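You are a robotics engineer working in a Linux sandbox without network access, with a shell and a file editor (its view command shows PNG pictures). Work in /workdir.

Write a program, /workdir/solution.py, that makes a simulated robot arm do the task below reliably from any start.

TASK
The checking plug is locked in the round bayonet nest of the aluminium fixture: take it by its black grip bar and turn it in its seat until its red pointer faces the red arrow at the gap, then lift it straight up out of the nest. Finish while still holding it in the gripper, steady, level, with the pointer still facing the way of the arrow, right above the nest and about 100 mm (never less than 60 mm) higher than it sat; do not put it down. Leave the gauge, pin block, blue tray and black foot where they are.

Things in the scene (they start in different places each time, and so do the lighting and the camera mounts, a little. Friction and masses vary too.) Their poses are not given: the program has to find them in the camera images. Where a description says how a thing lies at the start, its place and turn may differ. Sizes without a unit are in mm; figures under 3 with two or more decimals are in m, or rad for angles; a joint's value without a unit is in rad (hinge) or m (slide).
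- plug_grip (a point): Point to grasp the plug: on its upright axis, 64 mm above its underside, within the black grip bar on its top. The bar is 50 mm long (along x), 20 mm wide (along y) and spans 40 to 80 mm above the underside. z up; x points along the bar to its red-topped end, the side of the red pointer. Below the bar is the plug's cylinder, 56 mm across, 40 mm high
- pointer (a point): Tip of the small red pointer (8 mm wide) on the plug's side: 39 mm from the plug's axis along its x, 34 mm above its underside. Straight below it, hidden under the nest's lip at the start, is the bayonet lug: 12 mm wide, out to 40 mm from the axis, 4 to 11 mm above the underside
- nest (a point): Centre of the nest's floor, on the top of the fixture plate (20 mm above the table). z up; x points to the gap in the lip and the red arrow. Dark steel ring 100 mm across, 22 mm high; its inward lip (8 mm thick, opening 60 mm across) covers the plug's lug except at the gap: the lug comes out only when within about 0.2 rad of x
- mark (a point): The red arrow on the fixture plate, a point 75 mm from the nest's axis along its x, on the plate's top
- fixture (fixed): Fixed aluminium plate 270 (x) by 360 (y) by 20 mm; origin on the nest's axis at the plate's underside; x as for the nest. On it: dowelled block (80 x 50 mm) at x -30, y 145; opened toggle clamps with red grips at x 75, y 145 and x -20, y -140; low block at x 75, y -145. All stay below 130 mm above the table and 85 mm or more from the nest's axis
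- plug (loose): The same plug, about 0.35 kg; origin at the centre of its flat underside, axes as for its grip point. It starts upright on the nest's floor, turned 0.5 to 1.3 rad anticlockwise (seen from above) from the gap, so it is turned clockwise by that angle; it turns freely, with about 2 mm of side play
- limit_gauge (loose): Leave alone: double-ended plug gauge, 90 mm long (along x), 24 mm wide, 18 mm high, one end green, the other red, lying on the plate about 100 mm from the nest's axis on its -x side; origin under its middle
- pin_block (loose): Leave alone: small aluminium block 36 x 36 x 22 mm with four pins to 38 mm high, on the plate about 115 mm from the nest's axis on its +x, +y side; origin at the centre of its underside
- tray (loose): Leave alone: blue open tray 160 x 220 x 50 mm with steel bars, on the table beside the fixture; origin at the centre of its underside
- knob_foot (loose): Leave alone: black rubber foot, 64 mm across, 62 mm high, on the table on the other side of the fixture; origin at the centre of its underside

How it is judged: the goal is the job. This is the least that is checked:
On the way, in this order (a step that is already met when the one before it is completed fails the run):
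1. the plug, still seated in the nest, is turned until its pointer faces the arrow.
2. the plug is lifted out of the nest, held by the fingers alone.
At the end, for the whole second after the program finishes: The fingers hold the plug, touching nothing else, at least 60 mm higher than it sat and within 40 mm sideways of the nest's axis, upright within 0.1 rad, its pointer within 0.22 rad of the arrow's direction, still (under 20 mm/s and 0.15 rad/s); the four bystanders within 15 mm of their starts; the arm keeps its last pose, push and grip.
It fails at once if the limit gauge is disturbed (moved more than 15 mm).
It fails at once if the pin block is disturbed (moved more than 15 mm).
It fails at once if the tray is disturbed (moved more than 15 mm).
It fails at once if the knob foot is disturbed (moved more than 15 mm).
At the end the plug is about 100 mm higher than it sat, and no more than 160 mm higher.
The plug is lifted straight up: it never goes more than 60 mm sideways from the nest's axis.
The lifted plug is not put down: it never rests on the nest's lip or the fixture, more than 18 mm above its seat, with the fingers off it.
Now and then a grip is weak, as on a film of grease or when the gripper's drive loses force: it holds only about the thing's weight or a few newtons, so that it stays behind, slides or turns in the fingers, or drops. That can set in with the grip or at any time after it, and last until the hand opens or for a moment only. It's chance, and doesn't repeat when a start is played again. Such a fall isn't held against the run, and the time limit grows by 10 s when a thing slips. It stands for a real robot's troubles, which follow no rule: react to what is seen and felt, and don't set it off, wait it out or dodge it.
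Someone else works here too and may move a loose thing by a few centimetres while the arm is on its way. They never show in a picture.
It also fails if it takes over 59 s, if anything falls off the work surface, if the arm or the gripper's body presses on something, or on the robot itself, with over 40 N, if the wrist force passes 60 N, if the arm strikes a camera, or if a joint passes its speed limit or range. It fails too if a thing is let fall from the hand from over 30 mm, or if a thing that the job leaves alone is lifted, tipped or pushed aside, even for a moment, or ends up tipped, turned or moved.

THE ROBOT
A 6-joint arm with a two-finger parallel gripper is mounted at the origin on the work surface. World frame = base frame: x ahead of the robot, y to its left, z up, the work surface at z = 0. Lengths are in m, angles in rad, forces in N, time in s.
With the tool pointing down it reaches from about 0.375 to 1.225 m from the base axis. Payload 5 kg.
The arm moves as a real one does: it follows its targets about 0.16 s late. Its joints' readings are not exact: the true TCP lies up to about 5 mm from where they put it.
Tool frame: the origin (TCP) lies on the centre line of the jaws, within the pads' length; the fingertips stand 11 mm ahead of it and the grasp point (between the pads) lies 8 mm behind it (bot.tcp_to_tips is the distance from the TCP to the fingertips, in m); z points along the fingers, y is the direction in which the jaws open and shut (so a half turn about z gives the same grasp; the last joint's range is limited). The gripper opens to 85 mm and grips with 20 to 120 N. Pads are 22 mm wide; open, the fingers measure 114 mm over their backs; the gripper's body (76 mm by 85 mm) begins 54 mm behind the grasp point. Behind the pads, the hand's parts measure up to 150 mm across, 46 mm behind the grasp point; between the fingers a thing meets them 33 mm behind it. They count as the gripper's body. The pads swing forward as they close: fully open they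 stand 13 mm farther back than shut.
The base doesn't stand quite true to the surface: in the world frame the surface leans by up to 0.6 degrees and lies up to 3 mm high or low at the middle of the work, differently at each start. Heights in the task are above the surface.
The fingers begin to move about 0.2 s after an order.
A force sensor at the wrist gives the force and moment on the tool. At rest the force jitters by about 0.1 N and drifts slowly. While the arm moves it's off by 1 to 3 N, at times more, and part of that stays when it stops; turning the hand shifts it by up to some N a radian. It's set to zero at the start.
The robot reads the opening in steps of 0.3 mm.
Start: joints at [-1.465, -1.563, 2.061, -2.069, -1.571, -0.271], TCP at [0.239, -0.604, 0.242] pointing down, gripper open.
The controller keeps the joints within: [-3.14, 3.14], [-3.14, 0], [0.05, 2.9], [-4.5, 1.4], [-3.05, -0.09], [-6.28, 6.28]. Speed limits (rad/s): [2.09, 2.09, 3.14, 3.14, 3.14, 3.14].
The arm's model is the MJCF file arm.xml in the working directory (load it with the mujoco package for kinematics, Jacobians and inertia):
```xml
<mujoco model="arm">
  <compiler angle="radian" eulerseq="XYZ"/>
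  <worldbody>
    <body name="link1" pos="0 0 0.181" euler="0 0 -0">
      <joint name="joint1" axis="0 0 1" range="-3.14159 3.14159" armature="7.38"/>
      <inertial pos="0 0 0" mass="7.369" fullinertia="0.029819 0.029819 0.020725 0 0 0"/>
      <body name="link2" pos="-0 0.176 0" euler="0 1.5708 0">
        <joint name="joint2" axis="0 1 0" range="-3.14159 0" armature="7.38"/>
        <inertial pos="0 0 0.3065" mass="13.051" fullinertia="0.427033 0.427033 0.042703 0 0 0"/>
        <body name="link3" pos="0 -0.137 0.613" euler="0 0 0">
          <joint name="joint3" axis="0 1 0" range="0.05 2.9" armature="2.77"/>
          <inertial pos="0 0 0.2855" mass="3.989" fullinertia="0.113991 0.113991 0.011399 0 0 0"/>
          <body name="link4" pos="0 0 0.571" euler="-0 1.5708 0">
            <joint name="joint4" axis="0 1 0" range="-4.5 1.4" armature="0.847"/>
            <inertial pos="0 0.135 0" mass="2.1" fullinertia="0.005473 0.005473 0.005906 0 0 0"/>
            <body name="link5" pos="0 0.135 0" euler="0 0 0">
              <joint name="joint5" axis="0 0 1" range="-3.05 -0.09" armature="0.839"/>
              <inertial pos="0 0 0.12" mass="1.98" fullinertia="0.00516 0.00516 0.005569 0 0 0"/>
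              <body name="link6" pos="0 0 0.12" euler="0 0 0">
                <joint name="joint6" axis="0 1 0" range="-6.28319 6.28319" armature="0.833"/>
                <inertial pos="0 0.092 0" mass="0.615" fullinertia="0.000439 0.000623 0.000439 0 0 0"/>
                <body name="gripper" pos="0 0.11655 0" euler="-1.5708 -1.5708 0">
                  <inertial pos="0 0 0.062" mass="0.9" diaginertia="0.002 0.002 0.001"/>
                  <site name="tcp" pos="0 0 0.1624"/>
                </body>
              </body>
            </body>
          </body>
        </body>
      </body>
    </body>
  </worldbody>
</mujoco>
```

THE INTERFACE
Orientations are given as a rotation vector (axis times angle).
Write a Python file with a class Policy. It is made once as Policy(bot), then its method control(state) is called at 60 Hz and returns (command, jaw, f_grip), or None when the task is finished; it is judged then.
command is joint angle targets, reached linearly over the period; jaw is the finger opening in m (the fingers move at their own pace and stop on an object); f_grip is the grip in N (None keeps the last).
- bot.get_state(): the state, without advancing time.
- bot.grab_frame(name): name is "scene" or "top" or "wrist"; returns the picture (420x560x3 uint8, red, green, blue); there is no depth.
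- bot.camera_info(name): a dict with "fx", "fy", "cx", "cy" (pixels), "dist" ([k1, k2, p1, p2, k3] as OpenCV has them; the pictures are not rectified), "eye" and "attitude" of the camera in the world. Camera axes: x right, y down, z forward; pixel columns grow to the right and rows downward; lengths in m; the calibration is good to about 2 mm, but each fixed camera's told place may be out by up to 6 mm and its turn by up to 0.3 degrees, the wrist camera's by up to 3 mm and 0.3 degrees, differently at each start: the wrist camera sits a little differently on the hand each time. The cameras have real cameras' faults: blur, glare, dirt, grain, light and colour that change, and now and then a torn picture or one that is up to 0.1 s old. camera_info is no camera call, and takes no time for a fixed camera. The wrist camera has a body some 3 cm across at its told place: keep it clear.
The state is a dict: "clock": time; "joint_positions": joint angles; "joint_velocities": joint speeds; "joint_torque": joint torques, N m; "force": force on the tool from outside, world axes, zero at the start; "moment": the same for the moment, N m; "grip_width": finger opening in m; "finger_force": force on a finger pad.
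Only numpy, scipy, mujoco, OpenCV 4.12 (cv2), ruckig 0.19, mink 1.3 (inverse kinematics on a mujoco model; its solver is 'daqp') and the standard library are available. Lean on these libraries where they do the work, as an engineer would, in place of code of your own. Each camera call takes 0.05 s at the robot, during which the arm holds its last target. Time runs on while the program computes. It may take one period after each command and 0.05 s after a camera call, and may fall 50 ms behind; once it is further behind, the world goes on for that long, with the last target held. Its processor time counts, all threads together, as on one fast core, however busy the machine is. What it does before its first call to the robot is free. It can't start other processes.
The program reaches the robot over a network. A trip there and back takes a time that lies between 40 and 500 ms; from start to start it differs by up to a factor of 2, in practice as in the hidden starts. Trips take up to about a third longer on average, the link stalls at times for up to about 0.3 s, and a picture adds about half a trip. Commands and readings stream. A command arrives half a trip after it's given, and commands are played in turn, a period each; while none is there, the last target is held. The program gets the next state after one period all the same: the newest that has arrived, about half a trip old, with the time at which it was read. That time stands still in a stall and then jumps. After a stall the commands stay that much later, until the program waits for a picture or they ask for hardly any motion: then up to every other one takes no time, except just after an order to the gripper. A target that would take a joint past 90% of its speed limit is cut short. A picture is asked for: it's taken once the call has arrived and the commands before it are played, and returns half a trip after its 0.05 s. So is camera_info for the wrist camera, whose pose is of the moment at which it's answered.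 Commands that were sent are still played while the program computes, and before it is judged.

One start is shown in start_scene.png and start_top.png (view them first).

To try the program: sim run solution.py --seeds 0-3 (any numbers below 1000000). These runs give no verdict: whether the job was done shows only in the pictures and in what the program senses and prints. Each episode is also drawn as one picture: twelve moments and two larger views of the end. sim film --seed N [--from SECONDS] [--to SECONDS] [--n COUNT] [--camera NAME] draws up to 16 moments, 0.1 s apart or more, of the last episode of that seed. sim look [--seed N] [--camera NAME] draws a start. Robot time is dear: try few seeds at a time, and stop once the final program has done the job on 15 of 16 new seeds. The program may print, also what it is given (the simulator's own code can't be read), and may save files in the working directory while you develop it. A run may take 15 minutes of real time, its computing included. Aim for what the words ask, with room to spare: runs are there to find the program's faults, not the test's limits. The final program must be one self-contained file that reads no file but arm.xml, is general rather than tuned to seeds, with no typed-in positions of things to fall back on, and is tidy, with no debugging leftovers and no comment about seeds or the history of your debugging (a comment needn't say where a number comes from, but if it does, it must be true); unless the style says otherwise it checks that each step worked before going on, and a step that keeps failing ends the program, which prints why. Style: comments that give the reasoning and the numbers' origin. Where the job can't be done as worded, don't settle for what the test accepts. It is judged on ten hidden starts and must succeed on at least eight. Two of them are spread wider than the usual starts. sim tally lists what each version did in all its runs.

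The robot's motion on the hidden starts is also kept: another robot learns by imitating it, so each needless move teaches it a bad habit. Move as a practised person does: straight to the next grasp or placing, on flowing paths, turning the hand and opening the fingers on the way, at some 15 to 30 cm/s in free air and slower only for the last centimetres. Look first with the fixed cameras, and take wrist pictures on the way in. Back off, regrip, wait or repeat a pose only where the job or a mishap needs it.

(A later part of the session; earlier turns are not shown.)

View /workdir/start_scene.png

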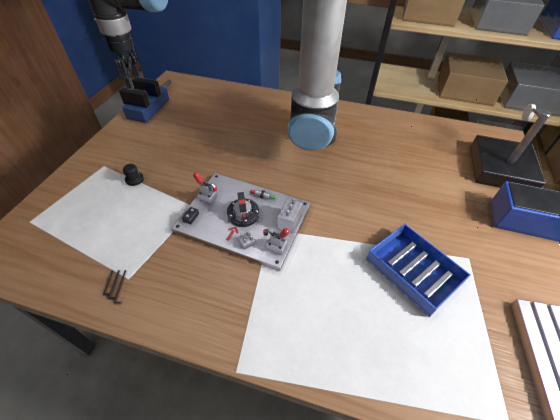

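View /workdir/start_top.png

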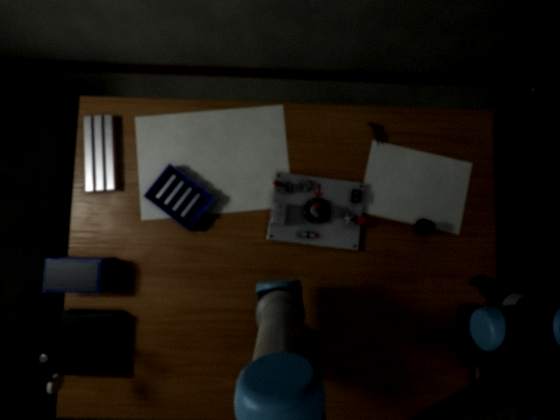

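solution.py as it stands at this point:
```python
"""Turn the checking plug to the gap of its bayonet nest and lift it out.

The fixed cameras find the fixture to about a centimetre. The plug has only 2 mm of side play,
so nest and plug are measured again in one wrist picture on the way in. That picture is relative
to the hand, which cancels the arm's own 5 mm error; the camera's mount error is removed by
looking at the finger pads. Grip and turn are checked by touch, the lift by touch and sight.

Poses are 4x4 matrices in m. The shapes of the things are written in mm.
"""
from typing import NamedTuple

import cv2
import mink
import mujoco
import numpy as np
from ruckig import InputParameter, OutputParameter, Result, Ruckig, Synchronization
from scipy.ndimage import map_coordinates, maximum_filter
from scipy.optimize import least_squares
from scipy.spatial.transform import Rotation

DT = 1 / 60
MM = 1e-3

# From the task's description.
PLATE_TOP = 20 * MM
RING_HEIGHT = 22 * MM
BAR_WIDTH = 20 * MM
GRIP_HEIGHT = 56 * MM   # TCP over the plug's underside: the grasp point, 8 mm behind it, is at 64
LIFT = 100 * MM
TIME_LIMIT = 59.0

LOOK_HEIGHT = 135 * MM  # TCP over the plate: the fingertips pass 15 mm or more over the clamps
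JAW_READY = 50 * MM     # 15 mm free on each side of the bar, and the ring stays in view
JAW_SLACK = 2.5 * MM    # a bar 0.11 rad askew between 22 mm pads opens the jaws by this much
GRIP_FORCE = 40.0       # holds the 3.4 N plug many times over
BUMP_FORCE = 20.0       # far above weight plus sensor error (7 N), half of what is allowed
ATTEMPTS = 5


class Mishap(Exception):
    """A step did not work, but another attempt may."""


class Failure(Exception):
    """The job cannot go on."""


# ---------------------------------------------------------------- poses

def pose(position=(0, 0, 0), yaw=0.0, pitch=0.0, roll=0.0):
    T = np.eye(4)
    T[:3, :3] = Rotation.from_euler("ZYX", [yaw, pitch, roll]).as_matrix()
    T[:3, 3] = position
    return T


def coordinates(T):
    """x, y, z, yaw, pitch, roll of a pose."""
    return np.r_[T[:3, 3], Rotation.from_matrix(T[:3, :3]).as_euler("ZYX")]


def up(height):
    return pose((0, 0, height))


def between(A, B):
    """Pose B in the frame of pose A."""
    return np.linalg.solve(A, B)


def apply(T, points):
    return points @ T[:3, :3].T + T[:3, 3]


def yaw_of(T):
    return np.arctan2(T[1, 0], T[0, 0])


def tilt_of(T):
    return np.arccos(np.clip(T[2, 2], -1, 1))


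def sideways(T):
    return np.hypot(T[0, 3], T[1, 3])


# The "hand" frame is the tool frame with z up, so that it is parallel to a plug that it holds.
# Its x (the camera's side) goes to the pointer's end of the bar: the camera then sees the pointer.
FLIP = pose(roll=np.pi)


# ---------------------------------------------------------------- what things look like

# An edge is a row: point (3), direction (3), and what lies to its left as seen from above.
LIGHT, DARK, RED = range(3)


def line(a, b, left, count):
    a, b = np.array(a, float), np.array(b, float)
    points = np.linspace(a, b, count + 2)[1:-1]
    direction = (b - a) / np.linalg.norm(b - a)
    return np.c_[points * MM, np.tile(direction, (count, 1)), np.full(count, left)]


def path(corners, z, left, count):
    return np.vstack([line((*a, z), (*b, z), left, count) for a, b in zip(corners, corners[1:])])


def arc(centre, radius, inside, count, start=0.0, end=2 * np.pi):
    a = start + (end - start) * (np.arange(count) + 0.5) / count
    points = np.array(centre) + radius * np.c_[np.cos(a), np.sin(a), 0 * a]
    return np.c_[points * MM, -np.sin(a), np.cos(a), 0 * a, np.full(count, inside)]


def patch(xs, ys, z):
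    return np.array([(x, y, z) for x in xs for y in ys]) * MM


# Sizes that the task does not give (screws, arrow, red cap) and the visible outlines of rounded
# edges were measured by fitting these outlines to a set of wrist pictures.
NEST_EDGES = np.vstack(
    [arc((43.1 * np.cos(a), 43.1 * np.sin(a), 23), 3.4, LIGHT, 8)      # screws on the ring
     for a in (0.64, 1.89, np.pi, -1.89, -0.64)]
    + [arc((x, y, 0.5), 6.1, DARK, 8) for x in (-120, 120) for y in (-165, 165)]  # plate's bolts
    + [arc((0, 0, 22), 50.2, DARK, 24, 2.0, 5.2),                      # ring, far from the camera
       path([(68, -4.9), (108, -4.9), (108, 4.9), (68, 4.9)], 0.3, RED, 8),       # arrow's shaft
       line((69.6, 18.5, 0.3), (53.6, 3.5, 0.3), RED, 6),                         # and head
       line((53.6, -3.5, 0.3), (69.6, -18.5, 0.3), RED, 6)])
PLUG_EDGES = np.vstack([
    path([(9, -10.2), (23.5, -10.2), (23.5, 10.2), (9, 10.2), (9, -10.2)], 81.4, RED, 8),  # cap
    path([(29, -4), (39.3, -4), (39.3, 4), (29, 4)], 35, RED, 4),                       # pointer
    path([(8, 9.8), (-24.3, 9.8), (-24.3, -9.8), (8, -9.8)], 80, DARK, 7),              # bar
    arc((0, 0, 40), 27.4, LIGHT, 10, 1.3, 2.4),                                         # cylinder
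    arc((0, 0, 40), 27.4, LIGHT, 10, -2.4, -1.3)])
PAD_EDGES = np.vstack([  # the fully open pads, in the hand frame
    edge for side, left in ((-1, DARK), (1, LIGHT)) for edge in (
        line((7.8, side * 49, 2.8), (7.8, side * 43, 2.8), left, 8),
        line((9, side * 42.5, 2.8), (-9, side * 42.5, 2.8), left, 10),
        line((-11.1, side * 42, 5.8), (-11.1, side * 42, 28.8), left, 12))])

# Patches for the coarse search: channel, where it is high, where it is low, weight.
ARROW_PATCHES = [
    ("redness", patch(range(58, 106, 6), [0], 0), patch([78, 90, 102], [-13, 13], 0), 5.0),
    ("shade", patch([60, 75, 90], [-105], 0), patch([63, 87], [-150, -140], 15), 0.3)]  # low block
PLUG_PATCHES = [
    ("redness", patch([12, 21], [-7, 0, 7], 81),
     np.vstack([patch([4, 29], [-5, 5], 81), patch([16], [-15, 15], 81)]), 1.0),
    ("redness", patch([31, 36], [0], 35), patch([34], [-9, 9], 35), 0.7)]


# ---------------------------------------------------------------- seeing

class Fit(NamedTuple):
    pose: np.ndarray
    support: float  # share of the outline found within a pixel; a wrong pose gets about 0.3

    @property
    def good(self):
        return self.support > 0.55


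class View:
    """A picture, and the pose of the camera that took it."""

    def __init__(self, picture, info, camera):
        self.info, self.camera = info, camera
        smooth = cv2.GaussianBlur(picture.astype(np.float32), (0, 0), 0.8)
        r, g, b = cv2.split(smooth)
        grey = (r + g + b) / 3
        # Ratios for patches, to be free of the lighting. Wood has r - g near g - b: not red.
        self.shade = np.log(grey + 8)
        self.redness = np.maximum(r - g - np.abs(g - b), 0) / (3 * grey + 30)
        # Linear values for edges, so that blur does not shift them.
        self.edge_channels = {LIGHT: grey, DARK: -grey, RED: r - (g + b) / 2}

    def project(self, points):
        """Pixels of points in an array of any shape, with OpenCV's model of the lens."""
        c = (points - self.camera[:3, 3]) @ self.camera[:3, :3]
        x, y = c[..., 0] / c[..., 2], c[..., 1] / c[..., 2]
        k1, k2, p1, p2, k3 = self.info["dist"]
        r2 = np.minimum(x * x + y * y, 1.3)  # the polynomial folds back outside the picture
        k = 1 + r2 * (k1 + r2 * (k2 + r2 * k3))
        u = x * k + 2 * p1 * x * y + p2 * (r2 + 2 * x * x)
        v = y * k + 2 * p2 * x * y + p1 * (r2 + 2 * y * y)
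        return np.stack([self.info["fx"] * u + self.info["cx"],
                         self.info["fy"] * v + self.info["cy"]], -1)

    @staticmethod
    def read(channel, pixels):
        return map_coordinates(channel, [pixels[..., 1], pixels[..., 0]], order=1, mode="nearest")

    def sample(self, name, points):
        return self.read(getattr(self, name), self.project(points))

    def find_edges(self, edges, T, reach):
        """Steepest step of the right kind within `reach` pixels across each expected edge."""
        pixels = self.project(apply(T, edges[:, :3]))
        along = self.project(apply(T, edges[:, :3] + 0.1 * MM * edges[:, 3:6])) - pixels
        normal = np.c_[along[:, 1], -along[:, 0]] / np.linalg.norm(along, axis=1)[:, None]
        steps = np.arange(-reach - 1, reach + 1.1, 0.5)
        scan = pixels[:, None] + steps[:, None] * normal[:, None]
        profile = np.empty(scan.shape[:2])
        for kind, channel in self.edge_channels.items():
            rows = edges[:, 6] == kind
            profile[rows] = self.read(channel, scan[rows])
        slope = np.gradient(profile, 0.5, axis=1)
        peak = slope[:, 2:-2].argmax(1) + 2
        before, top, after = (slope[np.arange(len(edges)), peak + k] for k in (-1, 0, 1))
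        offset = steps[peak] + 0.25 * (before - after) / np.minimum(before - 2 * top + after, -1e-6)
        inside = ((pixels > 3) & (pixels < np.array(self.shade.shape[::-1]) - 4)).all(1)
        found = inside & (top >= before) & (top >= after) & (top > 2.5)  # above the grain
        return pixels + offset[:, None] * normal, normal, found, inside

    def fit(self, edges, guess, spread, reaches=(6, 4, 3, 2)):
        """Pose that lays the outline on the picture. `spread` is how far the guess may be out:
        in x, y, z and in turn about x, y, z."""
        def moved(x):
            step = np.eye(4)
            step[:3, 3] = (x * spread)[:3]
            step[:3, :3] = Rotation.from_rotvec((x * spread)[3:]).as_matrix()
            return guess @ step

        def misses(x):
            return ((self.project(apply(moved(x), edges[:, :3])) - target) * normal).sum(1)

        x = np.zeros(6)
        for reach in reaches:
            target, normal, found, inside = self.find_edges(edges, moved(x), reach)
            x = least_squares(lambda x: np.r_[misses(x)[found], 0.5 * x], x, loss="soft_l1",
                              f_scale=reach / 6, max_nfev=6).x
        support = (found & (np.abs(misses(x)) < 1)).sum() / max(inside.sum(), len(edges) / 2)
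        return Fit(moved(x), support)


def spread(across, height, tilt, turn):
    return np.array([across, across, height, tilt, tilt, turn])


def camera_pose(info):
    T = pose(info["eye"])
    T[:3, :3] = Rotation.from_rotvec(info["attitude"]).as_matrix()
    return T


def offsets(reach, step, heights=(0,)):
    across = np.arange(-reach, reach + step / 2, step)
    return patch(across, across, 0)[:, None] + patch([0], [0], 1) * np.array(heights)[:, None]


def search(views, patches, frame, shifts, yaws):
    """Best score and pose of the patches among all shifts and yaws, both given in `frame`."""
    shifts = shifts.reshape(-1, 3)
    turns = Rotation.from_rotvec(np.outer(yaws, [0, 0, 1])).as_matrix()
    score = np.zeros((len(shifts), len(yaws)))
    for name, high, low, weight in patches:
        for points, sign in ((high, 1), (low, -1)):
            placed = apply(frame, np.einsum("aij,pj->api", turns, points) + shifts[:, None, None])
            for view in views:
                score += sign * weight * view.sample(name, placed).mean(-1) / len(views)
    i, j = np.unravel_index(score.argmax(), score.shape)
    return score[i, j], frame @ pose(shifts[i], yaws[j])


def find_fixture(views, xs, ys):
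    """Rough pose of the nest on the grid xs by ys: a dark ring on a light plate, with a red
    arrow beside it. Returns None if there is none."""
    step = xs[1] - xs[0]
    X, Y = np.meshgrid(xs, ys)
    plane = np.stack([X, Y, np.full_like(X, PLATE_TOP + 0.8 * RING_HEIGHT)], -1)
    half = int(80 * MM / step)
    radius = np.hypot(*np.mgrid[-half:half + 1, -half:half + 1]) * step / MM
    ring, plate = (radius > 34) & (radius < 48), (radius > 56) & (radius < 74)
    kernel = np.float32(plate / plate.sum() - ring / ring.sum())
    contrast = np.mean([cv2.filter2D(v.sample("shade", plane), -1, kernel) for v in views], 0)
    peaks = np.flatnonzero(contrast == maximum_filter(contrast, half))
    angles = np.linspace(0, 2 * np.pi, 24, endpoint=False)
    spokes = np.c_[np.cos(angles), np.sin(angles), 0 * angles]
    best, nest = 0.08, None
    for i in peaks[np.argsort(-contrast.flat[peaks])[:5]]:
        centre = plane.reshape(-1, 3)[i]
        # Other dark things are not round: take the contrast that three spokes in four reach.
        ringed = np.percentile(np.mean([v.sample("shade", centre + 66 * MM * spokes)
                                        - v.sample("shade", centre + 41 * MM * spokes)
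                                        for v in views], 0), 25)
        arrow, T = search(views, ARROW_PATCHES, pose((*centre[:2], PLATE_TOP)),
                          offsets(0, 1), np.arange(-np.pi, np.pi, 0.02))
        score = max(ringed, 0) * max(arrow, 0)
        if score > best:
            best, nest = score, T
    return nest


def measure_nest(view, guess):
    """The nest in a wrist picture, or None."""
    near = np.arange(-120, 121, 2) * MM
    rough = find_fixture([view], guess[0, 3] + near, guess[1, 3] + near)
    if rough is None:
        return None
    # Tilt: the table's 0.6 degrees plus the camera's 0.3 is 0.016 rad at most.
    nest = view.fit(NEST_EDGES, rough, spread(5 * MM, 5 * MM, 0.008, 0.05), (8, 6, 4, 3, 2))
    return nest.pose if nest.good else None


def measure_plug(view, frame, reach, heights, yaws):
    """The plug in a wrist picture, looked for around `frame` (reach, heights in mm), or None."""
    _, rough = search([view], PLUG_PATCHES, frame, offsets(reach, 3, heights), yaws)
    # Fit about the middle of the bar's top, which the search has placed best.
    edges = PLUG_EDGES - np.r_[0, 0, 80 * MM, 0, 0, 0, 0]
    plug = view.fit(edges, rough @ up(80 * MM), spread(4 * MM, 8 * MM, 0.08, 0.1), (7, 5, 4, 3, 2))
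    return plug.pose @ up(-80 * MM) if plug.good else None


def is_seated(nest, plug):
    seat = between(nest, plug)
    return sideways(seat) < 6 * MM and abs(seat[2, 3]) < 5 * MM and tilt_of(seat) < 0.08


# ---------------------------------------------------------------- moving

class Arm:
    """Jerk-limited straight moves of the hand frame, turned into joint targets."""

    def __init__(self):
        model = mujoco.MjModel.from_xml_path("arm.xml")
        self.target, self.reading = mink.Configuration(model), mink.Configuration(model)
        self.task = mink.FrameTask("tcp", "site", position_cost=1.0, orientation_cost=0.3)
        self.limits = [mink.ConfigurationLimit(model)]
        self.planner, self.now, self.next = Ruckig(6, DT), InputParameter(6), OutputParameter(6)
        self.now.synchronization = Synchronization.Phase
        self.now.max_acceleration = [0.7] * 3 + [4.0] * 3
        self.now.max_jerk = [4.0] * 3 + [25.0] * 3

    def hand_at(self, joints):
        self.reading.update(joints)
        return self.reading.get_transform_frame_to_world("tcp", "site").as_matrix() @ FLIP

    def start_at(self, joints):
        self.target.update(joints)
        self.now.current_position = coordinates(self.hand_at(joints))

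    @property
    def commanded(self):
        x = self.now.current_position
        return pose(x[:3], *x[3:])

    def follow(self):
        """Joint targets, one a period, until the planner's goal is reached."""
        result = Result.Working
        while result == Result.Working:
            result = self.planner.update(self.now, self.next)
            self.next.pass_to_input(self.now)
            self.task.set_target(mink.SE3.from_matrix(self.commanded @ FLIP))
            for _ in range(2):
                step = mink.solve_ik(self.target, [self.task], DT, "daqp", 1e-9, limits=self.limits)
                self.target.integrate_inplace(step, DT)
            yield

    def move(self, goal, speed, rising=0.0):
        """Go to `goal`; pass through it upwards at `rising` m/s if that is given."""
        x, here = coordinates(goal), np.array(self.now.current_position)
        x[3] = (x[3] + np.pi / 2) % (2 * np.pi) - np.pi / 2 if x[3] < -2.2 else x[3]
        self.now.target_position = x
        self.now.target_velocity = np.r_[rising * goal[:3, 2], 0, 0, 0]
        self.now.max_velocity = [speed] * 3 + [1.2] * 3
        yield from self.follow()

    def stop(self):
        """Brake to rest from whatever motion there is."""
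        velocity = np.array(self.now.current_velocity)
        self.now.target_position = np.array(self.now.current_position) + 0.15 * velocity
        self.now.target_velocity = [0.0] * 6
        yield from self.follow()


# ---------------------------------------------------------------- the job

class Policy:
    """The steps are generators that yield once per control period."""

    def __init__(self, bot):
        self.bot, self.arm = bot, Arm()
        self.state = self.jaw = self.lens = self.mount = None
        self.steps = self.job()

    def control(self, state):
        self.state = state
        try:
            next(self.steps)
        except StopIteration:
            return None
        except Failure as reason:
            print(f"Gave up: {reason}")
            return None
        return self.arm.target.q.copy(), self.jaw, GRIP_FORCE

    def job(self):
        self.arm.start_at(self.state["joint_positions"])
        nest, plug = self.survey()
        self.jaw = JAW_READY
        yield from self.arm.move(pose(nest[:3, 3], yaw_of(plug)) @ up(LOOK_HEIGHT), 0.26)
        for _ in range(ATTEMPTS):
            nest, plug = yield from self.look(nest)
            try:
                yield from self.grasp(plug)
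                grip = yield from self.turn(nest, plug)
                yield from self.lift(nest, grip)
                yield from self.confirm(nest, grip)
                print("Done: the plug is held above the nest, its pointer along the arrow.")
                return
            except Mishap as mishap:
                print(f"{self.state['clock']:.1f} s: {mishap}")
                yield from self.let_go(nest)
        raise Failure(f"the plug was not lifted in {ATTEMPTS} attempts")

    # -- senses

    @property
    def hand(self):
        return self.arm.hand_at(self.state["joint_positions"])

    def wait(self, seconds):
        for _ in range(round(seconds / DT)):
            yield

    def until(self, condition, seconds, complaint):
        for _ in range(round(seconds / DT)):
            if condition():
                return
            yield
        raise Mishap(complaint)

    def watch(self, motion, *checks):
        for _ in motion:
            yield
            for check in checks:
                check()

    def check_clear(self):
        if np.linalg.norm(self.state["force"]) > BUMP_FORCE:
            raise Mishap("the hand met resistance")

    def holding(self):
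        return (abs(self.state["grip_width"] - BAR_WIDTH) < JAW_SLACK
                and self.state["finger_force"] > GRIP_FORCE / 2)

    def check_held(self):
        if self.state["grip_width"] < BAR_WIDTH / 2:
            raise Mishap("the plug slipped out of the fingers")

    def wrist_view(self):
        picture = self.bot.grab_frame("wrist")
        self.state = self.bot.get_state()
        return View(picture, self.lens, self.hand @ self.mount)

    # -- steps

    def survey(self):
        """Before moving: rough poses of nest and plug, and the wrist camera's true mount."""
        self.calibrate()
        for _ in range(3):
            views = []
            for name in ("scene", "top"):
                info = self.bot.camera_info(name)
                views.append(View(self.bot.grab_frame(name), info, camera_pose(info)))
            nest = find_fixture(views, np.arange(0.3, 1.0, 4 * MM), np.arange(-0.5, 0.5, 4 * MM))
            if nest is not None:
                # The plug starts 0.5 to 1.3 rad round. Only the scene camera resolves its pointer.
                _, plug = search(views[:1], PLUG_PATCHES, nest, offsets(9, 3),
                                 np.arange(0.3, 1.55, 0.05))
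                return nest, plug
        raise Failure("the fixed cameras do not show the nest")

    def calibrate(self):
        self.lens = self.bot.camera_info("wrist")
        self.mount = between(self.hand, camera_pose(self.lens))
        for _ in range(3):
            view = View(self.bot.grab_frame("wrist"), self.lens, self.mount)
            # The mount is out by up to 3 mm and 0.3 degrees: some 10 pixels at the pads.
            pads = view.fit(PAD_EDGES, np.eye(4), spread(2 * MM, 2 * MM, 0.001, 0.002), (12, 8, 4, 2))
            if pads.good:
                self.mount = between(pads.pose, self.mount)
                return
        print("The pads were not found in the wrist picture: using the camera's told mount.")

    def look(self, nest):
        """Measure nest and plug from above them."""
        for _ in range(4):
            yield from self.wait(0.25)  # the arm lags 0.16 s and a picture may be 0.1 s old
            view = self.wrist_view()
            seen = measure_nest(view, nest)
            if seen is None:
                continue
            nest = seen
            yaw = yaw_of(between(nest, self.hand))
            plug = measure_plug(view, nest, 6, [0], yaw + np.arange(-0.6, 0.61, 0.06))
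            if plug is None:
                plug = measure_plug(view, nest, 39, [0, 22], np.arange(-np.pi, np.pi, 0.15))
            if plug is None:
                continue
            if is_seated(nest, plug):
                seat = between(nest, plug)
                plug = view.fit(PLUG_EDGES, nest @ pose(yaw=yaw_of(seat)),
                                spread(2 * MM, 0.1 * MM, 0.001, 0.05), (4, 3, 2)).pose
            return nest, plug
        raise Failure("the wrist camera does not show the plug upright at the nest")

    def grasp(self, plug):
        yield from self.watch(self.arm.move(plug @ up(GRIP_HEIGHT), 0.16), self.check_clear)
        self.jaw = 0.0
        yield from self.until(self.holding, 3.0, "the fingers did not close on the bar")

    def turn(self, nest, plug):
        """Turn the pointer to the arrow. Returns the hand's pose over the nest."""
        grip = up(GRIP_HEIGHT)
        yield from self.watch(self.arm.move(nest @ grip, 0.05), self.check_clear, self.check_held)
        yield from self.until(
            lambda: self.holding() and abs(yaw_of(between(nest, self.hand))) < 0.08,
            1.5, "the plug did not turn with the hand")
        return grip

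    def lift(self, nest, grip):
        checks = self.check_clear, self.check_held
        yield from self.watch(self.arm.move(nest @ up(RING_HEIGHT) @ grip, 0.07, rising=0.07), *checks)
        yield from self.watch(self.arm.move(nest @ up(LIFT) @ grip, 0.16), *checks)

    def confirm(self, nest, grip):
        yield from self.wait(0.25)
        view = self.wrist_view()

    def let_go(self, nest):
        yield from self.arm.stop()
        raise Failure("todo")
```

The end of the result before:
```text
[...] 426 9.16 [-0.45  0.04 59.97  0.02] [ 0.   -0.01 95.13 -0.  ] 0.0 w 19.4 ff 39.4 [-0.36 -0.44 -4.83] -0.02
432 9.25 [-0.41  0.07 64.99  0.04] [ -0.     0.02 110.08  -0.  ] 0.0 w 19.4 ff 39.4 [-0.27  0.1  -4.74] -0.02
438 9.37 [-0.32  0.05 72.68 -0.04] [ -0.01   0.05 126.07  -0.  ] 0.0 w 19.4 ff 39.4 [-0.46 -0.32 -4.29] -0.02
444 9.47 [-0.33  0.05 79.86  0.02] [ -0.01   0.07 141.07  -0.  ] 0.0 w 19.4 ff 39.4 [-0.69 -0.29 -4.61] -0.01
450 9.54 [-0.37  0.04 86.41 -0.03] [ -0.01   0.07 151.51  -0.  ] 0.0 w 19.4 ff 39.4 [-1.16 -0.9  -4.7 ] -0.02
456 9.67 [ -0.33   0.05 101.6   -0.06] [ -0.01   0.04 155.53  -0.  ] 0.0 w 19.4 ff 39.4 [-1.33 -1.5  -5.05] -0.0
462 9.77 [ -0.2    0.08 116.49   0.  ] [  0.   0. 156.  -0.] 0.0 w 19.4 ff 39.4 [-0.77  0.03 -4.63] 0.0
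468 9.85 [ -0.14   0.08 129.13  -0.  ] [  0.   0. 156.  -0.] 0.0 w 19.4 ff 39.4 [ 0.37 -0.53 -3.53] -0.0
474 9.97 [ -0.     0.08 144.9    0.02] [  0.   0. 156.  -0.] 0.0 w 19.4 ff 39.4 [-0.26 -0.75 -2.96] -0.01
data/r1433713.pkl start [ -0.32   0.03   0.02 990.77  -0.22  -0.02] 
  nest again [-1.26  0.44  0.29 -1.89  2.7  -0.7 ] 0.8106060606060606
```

```bash
cd /workdir; python - <<'E'
s=open('solution.py').read()
def rep(a,b):
    global s
    assert s.count(a)==1,a
    s=s.replace(a,b)
def cut(a,b,new):
    global s
    i=s.index(a); j=s.index(b,i) if b else len(s)
    s=s[:i]+new+s[j:]
rep("from typing import NamedTuple\n\n","")
rep("import InputParameter, OutputParameter, Result, Ruckig, Synchronization","import ControlInterface, InputParameter, OutputParameter, Result, Ruckig")
cut("LIFT = 100","\n\nclass Mishap",'''BAR_TOP = 80 * MM
LIFT = 100 * MM

LOOK_HEIGHT = 135 * MM  # TCP over the plate: the fingertips pass 15 mm or so over the clamps
JAW_READY = 50 * MM     # 15 mm free on each side of the bar, and the ring stays in view
JAW_SLACK = 2.5 * MM    # a bar 0.11 rad askew between 22 mm pads opens the jaws by this much
GRIP_FORCE = 25.0       # ample for a 3.4 N plug; in a jam, pads of friction 1 slide at 50 N (< 60)
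BUMP_FORCE = 15.0       # twice the plug's weight plus the sensor's error
SETTLE = 0.35           # s before a picture: the arm lags 0.16 s and a picture may be 0.1 s old
ATTEMPTS = 4            # at about 10 s each, well within the 59 s allowed
''')
cut("NEST_EDGES = np","PAD_EDGES",'''ARROW_EDGES = np.vstack([
    path([(68, -4.9), (108, -4.9), (108, 4.9), (68, 4.9)], 0.3, RED, 8),  # shaft
    line((69.6, 18.5, 0.3), (53.6, 3.5, 0.3), RED, 6),                    # head
    line((53.6, -3.5, 0.3), (69.6, -18.5, 0.3), RED, 6)])
NEST_EDGES = np.vstack([
    ARROW_EDGES,
    arc((0, 0, 22), 50.2, DARK, 24, 2.0, 5.2),  # the ring's rim, on the side away from the camera
    *[arc((43.1 * np.cos(a), 43.1 * np.sin(a), 23), 3.4, LIGHT, 8)  # its five screws
      for a in (0.64, 1.89, np.pi, -1.89, -0.64)],
    *[arc((x, y, 0.5), 6.1, DARK, 8) for x in (-120, 120) for y in (-165, 165)]])  # plate's bolts
# The plug is described from the middle of the bar's top: a picture places that best, so the
# search and the fit turn the plug about it.
MARK_EDGES = np.vstack([  # what stays in view when the plug is held
    path([(9, -10.2), (23.5, -10.2), (23.5, 10.2), (9, 10.2), (9, -10.2)], 1.4, RED, 8),  # cap
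    path([(29, -4), (39.3, -4), (39.3, 4), (29, 4)], -45, RED, 5)])                       # pointer
PLUG_EDGES = np.vstack([
    MARK_EDGES,
    path([(8, 9.8), (-24.3, 9.8), (-24.3, -9.8), (8, -9.8)], 0, DARK, 7),  # bar
    arc((0, 0, -40), 27.4, LIGHT, 10, 1.3, 2.4),                           # cylinder
    arc((0, 0, -40), 27.4, LIGHT, 10, -2.4, -1.3)])
''')
rep("line((7.8, side * 49, 2.8), (7.8, side * 43, 2.8)","line((9.4, side * 49, 2.8), (9.4, side * 43, 2.8)")
rep("line((-11.1, side * 42, 5.8), (-11.1, side * 42, 28.8)","line((-9.4, side * 42, 5.8), (-9.4, side * 42, 28.8)")
cut("PLUG_PATCHES = [","class View",'''PLUG_PATCHES = [
    ("redness", patch([12, 21], [-7, 0, 7], 1),
     np.vstack([patch([4, 29], [-5, 5], 1), patch([16], [-15, 15], 1)]), 1.0),  # cap
    ("redness", patch([31, 36], [0], -45), patch([34], [-9, 9], -45), 0.7)]     # pointer


# ---------------------------------------------------------------- seeing

''')
cut("        support = (found","def camera_pose",'''        return moved(x)

    def support(self, edges, T):
        """Share of the outline that is seen within a pixel of where pose T puts it."""
        target, _, found, inside = self.find_edges(edges, T, 2)
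        close = np.linalg.norm(target - self.project(apply(T, edges[:, :3])), axis=1) < 1
        return (found & close).sum() / max(inside.sum(), len(edges) / 2)


GOOD_FIT = 0.55  # support: right poses get 0.7 or more, wrong ones about 0.3


def spread(across, height, tilt, turn):
    return np.array([across, across, height, tilt, tilt, turn])


''')
rep("target, normal, found, inside = self.find_edges(edges, moved(x), reach)","target, normal, found, _ = self.find_edges(edges, moved(x), reach)")
cut("def offsets","def find_fixture",'''def shifts(reach=0, heights=(0,)):
    """A grid of shifts, 3 mm apart, out to `reach` mm at each of the heights."""
    across = np.arange(-reach, reach + 1, 3)
    return np.vstack([patch(across, across, z) for z in heights])


def turns(yaws=(0,), pitches=(0,), rolls=(0,)):
    return np.array([(y, p, r) for y in yaws for p in pitches for r in rolls])


def search(views, patches, frame, moves, angles):
    """Best score and pose of the patches among all shifts and turns, both given in `frame`."""
    matrices = Rotation.from_euler("ZYX", angles).as_matrix()
    score = np.zeros((len(moves), len(angles)))
    for name, high, low, weight in patches:
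        for points, sign in ((high, 1), (low, -1)):
            placed = apply(frame, np.einsum("aij,pj->api", matrices, points) + moves[:, None, None])
            for view in views:
                score += sign * weight * view.sample(name, placed).mean(-1) / len(views)
    i, j = np.unravel_index(score.argmax(), score.shape)
    return score[i, j], frame @ pose(moves[i], *angles[j])


''')
rep("offsets(0, 1), np.arange(-np.pi, np.pi, 0.02))","shifts(), turns(np.arange(-np.pi, np.pi, 0.02)))")
rep("best, nest = 0.08, None","best, nest = 0.08, None  # the nest scores 0.25 or more, other things under 0.1")
cut("    # Tilt: the table","def is_seated",'''    # The fixed cameras' yaw is the second try, in case the arrow is partly hidden here.
    for yaw in (yaw_of(rough), yaw_of(guess)):
        # Tilt: the table's 0.6 degrees and the camera's 0.3 come to 0.016 rad at most.
        nest = view.fit(NEST_EDGES, pose(rough[:3, 3], yaw), spread(5 * MM, 5 * MM, 0.008, 0.05))
        # Ring and screws look alike every fifth of a turn, so the arrow has to agree too.
        if view.support(NEST_EDGES, nest) > GOOD_FIT and view.support(ARROW_EDGES, nest) > 0.3:
            return nest
    return None


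def measure_plug(view, nest):
    """The plug in a wrist picture, or None: seated, or else as it has fallen on the ring."""
    top = nest @ up(BAR_TOP)
    lean = np.arange(-0.4, 0.41, 0.1)

    def guesses():
        yield search([view], PLUG_PATCHES, top, shifts(3), turns(np.arange(-0.6, 1.8, 0.05)))[1]
        _, rough = search([view], PLUG_PATCHES, top, shifts(42, [0, 20]),
                          turns(np.arange(-np.pi, np.pi, 0.15)))
        yield rough
        for height in (0, -10, 10):
            yield search([view], PLUG_PATCHES, rough, shifts(6, [height]),
                         turns([-0.2, -0.1, 0, 0.1, 0.2], lean, lean))[1]

    best, plug = GOOD_FIT, None
    for guess in guesses():
        found = view.fit(PLUG_EDGES, guess, spread(4 * MM, 8 * MM, 0.1, 0.1))
        support = view.support(PLUG_EDGES, found)
        if support > best:
            best, plug = support, found @ up(-BAR_TOP)
            if support > 0.85 or is_seated(nest, plug):
                break
    return plug


def measure_held(view, hand):
    """Pose of the held plug in the hand frame, or None. Between flat pads it can only slide
    along them or swing about their normal."""
    top = hand @ up(BAR_TOP - GRIP_HEIGHT)
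    _, rough = search([view], PLUG_PATCHES, top, patch(range(-6, 7, 2), [0], 0)[:, None].repeat(1, 1).reshape(-1, 3)[:1] * 0
                      + np.vstack([patch([-4, 0, 4], [0], z) for z in range(-36, 5, 2)]),
                      turns(pitches=np.arange(-0.3, 0.31, 0.05)))
    found = view.fit(MARK_EDGES, rough, np.array([2 * MM, 1 * MM, 8 * MM, 0.01, 0.1, 0.02]))
    if view.support(MARK_EDGES, found) < GOOD_FIT:
        return None
    return between(hand, found @ up(-BAR_TOP))


''')
rep('''top, patch(range(-6, 7, 2), [0], 0)[:, None].repeat(1, 1).reshape(-1, 3)[:1] * 0
                      + np.vstack([patch([-4, 0, 4], [0], z) for z in range(-36, 5, 2)]),
                      turns(pitches=np.arange(-0.3, 0.31, 0.05)))''','''top, slides, turns(pitches=np.arange(-0.3, 0.31, 0.05)))''')
rep('''    top = hand @ up(BAR_TOP - GRIP_HEIGHT)
''','''    top = hand @ up(BAR_TOP - GRIP_HEIGHT)
    slides = np.vstack([patch([-4, 0, 4], [0], z) for z in range(-36, 5, 2)])
''')
rep("reaches=(6, 4, 3, 2)","reaches=(8, 6, 4, 3, 2)")
cut("class Arm:",None,'''class Arm:
    """Jerk-limited straight moves of the hand frame, turned into joint targets."""

    LEVER = 0.2  # m of path that a radian of turning counts as

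    def __init__(self):
        model = mujoco.MjModel.from_xml_path("arm.xml")
        self.target, self.reading = mink.Configuration(model), mink.Configuration(model)
        self.task = mink.FrameTask("tcp", "site", position_cost=1.0, orientation_cost=0.3)
        self.limits = [mink.ConfigurationLimit(model)]
        self.planner, self.now, self.next = Ruckig(1, DT), InputParameter(1), OutputParameter(1)
        self.now.max_acceleration, self.now.max_jerk = [0.7], [4.0]
        self.here = self.origin = self.direction = None  # as coordinates, with yaw not wrapped

    def hand_at(self, joints):
        self.reading.update(joints)
        return self.reading.get_transform_frame_to_world("tcp", "site").as_matrix() @ FLIP

    def start_at(self, joints):
        self.target.update(joints)
        self.here = coordinates(self.hand_at(joints))

    @property
    def commanded(self):
        return pose(self.here[:3], *self.here[3:])

    def advance(self):
        """Set the joint targets one period further along the line. False once it is at rest."""
        result = self.planner.update(self.now, self.next)
        self.next.pass_to_input(self.now)
        self.here = self.origin + self.now.current_position[0] * self.direction
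        self.task.set_target(mink.SE3.from_matrix(self.commanded @ FLIP))
        for _ in range(2):
            step = mink.solve_ik(self.target, [self.task], DT, "daqp", 1e-9, limits=self.limits)
            self.target.integrate_inplace(step, DT)
        return result == Result.Working

    def move(self, goal, speed, slow_start=0.0):
        """From rest to rest at `goal`, covering the first `slow_start` metres at half speed."""
        change = coordinates(goal) - self.here
        # Of the two ways round, take the one that turns the last joint less.
        swing = np.arctan2(goal[1, 3], goal[0, 3]) - np.arctan2(self.here[1], self.here[0])
        change[3] = (change[3] - swing + np.pi) % (2 * np.pi) - np.pi + swing
        length = max(np.linalg.norm(change[:3]), self.LEVER * np.linalg.norm(change[3:]), 1e-5)
        self.origin, self.direction = self.here, change / length
        self.now.control_interface = ControlInterface.Position
        self.now.current_position, self.now.target_position = [0.0], [length]
        self.now.current_velocity = self.now.current_acceleration = [0.0]
        moving = True
        while moving:
            slow = self.now.current_position[0] < slow_start
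            self.now.max_velocity = [speed / 2 if slow else speed]
            moving = self.advance()
            yield

    def stop(self):
        """Brake to rest along the line of a move that was broken off."""
        self.now.control_interface = ControlInterface.Velocity
        while abs(self.now.current_velocity[0]) > 1e-6:
            self.advance()
            yield


# ---------------------------------------------------------------- the job

class Policy:
    """The steps are generators that yield once per control period."""

    def __init__(self, bot):
        self.bot, self.arm = bot, Arm()
        self.state = self.lens = self.mount = None
        self.jaw = JAW_READY
        self.steps = self.job()

    def control(self, state):
        self.state = state
        try:
            next(self.steps)
        except StopIteration:
            return None
        except (Failure, Mishap) as reason:
            print(f"Gave up: {reason}.")
            return None
        return self.arm.target.q.copy(), self.jaw, GRIP_FORCE

    def job(self):
        self.arm.start_at(self.state["joint_positions"])
        self.calibrate()
        nest, plug = self.survey()
        yield from self.arm.move(pose(nest[:3, 3], yaw_of(plug)) @ up(LOOK_HEIGHT), 0.28)
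        for _ in range(ATTEMPTS):
            nest, plug = yield from self.look(nest)
            try:
                yield from self.grasp(plug)
                if is_seated(nest, plug):
                    yield from self.turn(nest)
                else:
                    yield from self.unwedge(plug)
                yield from self.lift(nest)
                yield from self.confirm(nest)
                return
            except Mishap as mishap:
                print(f"At {self.state['clock']:.1f} s {mishap}.")
                yield from self.let_go(nest)
        raise Failure(f"the plug was not lifted in {ATTEMPTS} attempts")

    # -- waiting and feeling

    @property
    def hand(self):
        return self.arm.hand_at(self.state["joint_positions"])

    @staticmethod
    def wait(seconds):
        for _ in range(round(seconds / DT)):
            yield

    def until(self, condition, seconds, complaint):
        for _ in self.wait(seconds):
            if condition():
                return
            yield
        raise Mishap(complaint)

    @staticmethod
    def watch(motion, *checks):
        for _ in motion:
            yield
            for check in checks:
                check()

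    def gripping(self):
        """The bar lies flat between the pads, and they press on it."""
        return (abs(self.state["grip_width"] - BAR_WIDTH) < JAW_SLACK
                and self.state["finger_force"] > GRIP_FORCE / 2)

    def empty(self):
        return self.state["grip_width"] < 0.75 * BAR_WIDTH

    def check_clear(self):
        if np.linalg.norm(self.state["force"]) > BUMP_FORCE:
            raise Mishap("the hand met resistance")

    def check_held(self):
        if self.empty():
            raise Mishap("the plug slipped out of the fingers")

    # -- looking

    def calibrate(self):
        """Find the wrist camera's true place on the hand from where it sees the open pads."""
        self.lens = self.bot.camera_info("wrist")
        self.mount = between(self.hand, camera_pose(self.lens))
        for _ in range(3):
            view = View(self.bot.grab_frame("wrist"), self.lens, self.mount)
            # A mount that is out by 3 mm and 0.3 degrees shifts the pads by some 10 pixels.
            pads = view.fit(PAD_EDGES, np.eye(4), spread(2 * MM, 2 * MM, 0.001, 0.002),
                            reaches=(14, 10, 6, 4, 2))
            if view.support(PAD_EDGES, pads) > GOOD_FIT:
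                self.mount = between(pads, self.mount)
                return
        print("The pads were not found in the wrist picture: using the camera's told mount.")

    def survey(self):
        """Rough poses of the nest and of the bar's top, from the fixed cameras."""
        for _ in range(3):
            views = []
            for name in ("scene", "top"):
                info = self.bot.camera_info(name)
                views.append(View(self.bot.grab_frame(name), info, camera_pose(info)))
            # The table in front of the robot, as far as the arm can work on it.
            nest = find_fixture(views, np.arange(0.3, 1.0, 4 * MM), np.arange(-0.5, 0.5, 4 * MM))
            if nest is not None:
                # The plug starts 0.5 to 1.3 rad round. Only the scene camera resolves its pointer.
                _, plug = search(views[:1], PLUG_PATCHES, nest @ up(BAR_TOP), shifts(9),
                                 turns(np.arange(0.3, 1.55, 0.05)))
                return nest, plug
        raise Failure("the fixed cameras do not show the nest")

    def wrist_view(self):
        """Let the arm come to rest and take a wrist picture."""
        yield from self.wait(SETTLE)
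        picture = self.bot.grab_frame("wrist")
        self.state = self.bot.get_state()
        return View(picture, self.lens, self.hand @ self.mount)

    def look(self, nest):
        """Exact poses of nest and plug, from above them."""
        for attempt in range(6):
            if attempt in (2, 4):
                # Not a torn picture, then, but glare or dirt: move it off the things.
                side = 25 * MM if attempt == 2 else -25 * MM
                aside = pose(nest[:3, 3], self.arm.here[3]) @ pose((0, side, LOOK_HEIGHT + 15 * MM))
                yield from self.arm.move(aside, 0.15)
            view = yield from self.wrist_view()
            seen = measure_nest(view, nest)
            plug = None if seen is None else measure_plug(view, seen)
            if plug is not None:
                return seen, plug
        raise Failure("the wrist camera does not show the plug standing at the nest")

    # -- handling

    def grasp(self, plug):
        above = between(plug, self.arm.commanded)
        if sideways(above) > 20 * MM or abs(yaw_of(above)) > 0.4:
            # Too far off for a slanting descent to clear the bar.
            yield from self.arm.move(plug @ up(LOOK_HEIGHT), 0.2)
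        yield from self.watch(self.arm.move(plug @ up(GRIP_HEIGHT), 0.16), self.check_clear)
        self.jaw = 0.0
        # The fingers need 0.6 s; the rest is for the slowest link and a stall.
        yield from self.until(self.gripping, 2.0, "the fingers got no firm hold of the bar")

    def turn(self, nest):
        """Turn the pointer to the arrow, centring the plug in its side play on the way."""
        turning = self.arm.move(nest @ up(GRIP_HEIGHT), 1.2 * Arm.LEVER)
        yield from self.watch(turning, self.check_clear, self.check_held)
        # With the bar flat between the pads, the pointer faces the way the hand does.
        yield from self.until(lambda: self.gripping() and abs(yaw_of(between(nest, self.hand))) < 0.08,
                              1.5, "the plug did not turn with the hand")

    def unwedge(self, plug):
        """Draw a plug that has fallen askew on the lip clear of it, along its own axis."""
        drawing = self.arm.move(plug @ up(GRIP_HEIGHT + RING_HEIGHT + 8 * MM), 0.06)
        yield from self.watch(drawing, self.check_clear, self.check_held)

    def lift(self, nest):
        lifting = self.arm.move(nest @ up(LIFT + GRIP_HEIGHT), 0.16, slow_start=RING_HEIGHT)
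        yield from self.watch(lifting, self.check_clear, self.check_held)

    def confirm(self, nest):
        """See that the plug hangs where it should. If it has slid a little in the fingers and
        come to rest, make up for that; if it goes on sliding, it needs a new grip."""
        before = up(-GRIP_HEIGHT)
        for _ in range(5):
            view = yield from self.wrist_view()
            self.check_held()
            held = measure_held(view, self.hand)
            if held is None:
                continue
            slid = -held[2, 3] - GRIP_HEIGHT
            if slid > 20 * MM:  # of the 35 mm of the bar that the pads cover
                raise Mishap("the plug has slid to the fingertips")
            change, before = between(before, held), held
            if abs(change[2, 3]) > 2.5 * MM or tilt_of(change) > 0.05 or not self.gripping():
                continue
            plug = between(nest, self.hand @ held)
            if abs(plug[2, 3] - LIFT) < 6 * MM and tilt_of(plug) < 0.05 and abs(yaw_of(plug)) < 0.1:
                print(f"Done: the plug is held {plug[2, 3] / MM:.0f} mm above its seat, "
                      f"{sideways(plug) / MM:.1f} mm off the axis, leaning {tilt_of(plug):.3f} rad, "
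                      f"its pointer {yaw_of(plug):+.3f} rad from the arrow.")
                return
            righting = self.arm.move(nest @ up(LIFT) @ np.linalg.inv(held), 0.08)
            yield from self.watch(righting, self.check_held)
        raise Mishap("the plug is not seen to hang steady")

    def let_go(self, nest):
        """After a mishap: leave the plug in its seat, and go where it can be seen again."""
        yield from self.arm.stop()
        if not self.empty() and between(nest, self.arm.commanded)[2, 3] > GRIP_HEIGHT + 10 * MM:
            yield from self.put_back(nest)
        self.jaw = JAW_READY
        yield from self.until(lambda: self.state["grip_width"] > 1.5 * BAR_WIDTH,
                              3.0, "the fingers do not open")
        height = between(nest, self.arm.commanded)[2, 3]
        if height < LOOK_HEIGHT - 15 * MM:
            yield from self.arm.move(self.arm.commanded @ up(LOOK_HEIGHT - height), 0.16)

    def put_back(self, nest):
        """Lower a plug that is in the air into its seat, so that opening does not drop it."""
        view = yield from self.wrist_view()
        if self.jaw > 0 or self.empty():
            return
        held = measure_held(view, self.hand)
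        if held is None:
            raise Failure("the plug is in the fingers, but the wrist camera does not show how")
        height = between(nest, self.hand @ held)[2, 3]
        # Line it up over the lip, then go in slowly, to 3 mm short of the floor.
        for level, speed in ((RING_HEIGHT + 10 * MM, 0.15), (3 * MM, 0.05)):
            if height > level + 3 * MM:
                lowering = self.arm.move(nest @ up(level) @ np.linalg.inv(held), speed)
                try:
                    yield from self.watch(lowering, self.check_clear, self.check_held)
                except Mishap:
                    yield from self.arm.stop()  # it has touched down, or is gone already
                    return
''')
rep("if self.jaw > 0 or self.empty():\n            return","if self.empty():\n            return")
rep("if not self.empty() and between(nest, self.arm.commanded)[2, 3] > GRIP_HEIGHT + 10 * MM:","if self.jaw == 0 and not self.empty() and between(nest, self.arm.commanded)[2, 3] > GRIP_HEIGHT + 10 * MM:")
open('solution.py','w').write(s)
E
cat > t2.py <<'E'
import solution as S
from solution import *
import pickle,glob,time,sys,os
np.set_printoptions(precision=1,suppress=True,linewidth=180)
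arm=Arm()
for f in sys.argv[1:] or sorted(glob.glob('data/r*'),key=os.path.getmtime):
    d=pickle.load(open(f,'rb')); I=d['info']; pics=d['pics']
    mount=between(arm.hand_at(d['st'][0][0]['joint_positions']),camera_pose(I['wrist']))
    v=View(pics[0][1],I['wrist'],mount); pads=v.fit(PAD_EDGES, np.eye(4), spread(2 * MM, 2 * MM, 0.001, 0.002),(14,10,6,4,2)); mount=between(pads,mount)
    print(f,'pads',pads[:3,3]*1000,'%.2f'%v.support(PAD_EDGES,pads))
    n0=d['looks'][0][0] if d['looks'] else None; first=None
    for n,im,st in pics[3:]:
        if n!='wrist' or st['grip_width']>.08: continue
        hand=arm.hand_at(st['joint_positions']); v=View(im,I['wrist'],hand@mount); t=time.time()
        n=measure_nest(v,n0)
        if n is None: print('   no nest')
        else:
            if first is None: first=n
            print('   t %.1f nest'%st['clock'],coordinates(between(first,n))*1000,'%.2f %.2f'%(v.support(NEST_EDGES,n),v.support(ARROW_EDGES,n)),end=' ')
        if .015<st['grip_width']<.025:
            h=measure_held(v,hand); print('held',h is not None and (coordinates(h)*1000,round(float(v.support(MARK_EDGES,hand@h@up(.08))),2)))
        elif n is not None:
            p=measure_plug(v,n); print('plug',p is not None and (coordinates(between(n,p))*1000,round(float(v.support(PLUG_EDGES,p@up(.08))),2)),'%.2f'%(time.time()-t))
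E
python t2.py
```

```text
data/r1575798.pkl pads [-2.6 -0.3 -0. ] 1.00
   t 4.3 nest [ 0.  0.  0. -0.  0. -0.] 0.86 1.00 plug (array([   0.6,    0.7,    0.5, 1072.7,   -1.6,   -0.4]), 0.98) 0.11
   t 9.4 nest [-0.  -0.1  0.1 -1.5 -1.6  0.2] 0.81 1.00 held (array([  2.4,  -0.1, -55.1,   4.8,   1.5,  -5. ]), 1.0)
data/r1647374.pkl pads [-2.7  0.9  1.3] 1.00
   t 4.5 nest [ 0.  0.  0. -0.  0. -0.] 0.85 1.00 plug (array([   0.3,   -0.8,   -0.1, 1179. ,    2.7,    0.5]), 0.99) 0.11
   no nest
held (array([  2.2,  -0.2, -54.9,   7.4,   5.7,  -5.5]), 1.0)
data/r1433713.pkl pads [0.5 0.9 1.3] 1.00
   t 5.2 nest [-0.  0.  0.  0.  0. -0.] 0.86 1.00 plug (array([ -0.2,   0.3,   0.3, 991. ,  -2.5,   0.2]), 0.99) 0.11
   no nest
held (array([ -2.1,  -0.1, -55.9,   0.1,  39. ,  -3.5]), 1.0)
data/r1341522.pkl pads [-0.5  3.1  1.7] 1.00
   t 5.6 nest [-0. -0.  0.  0.  0. -0.] 0.94 1.00 plug (array([  0.6,  -0.3,   0.1, 777.7,  -6.7,  -1.4]), 0.98) 0.11
   t 10.8 nest [-0.4 -0.4  0.7 -2.1 -2.1  6.5] 0.90 1.00 plug (array([-0.4, -0.7, -0.7,  1.7, -0.7, -1.1]), 0.98) 0.12
```

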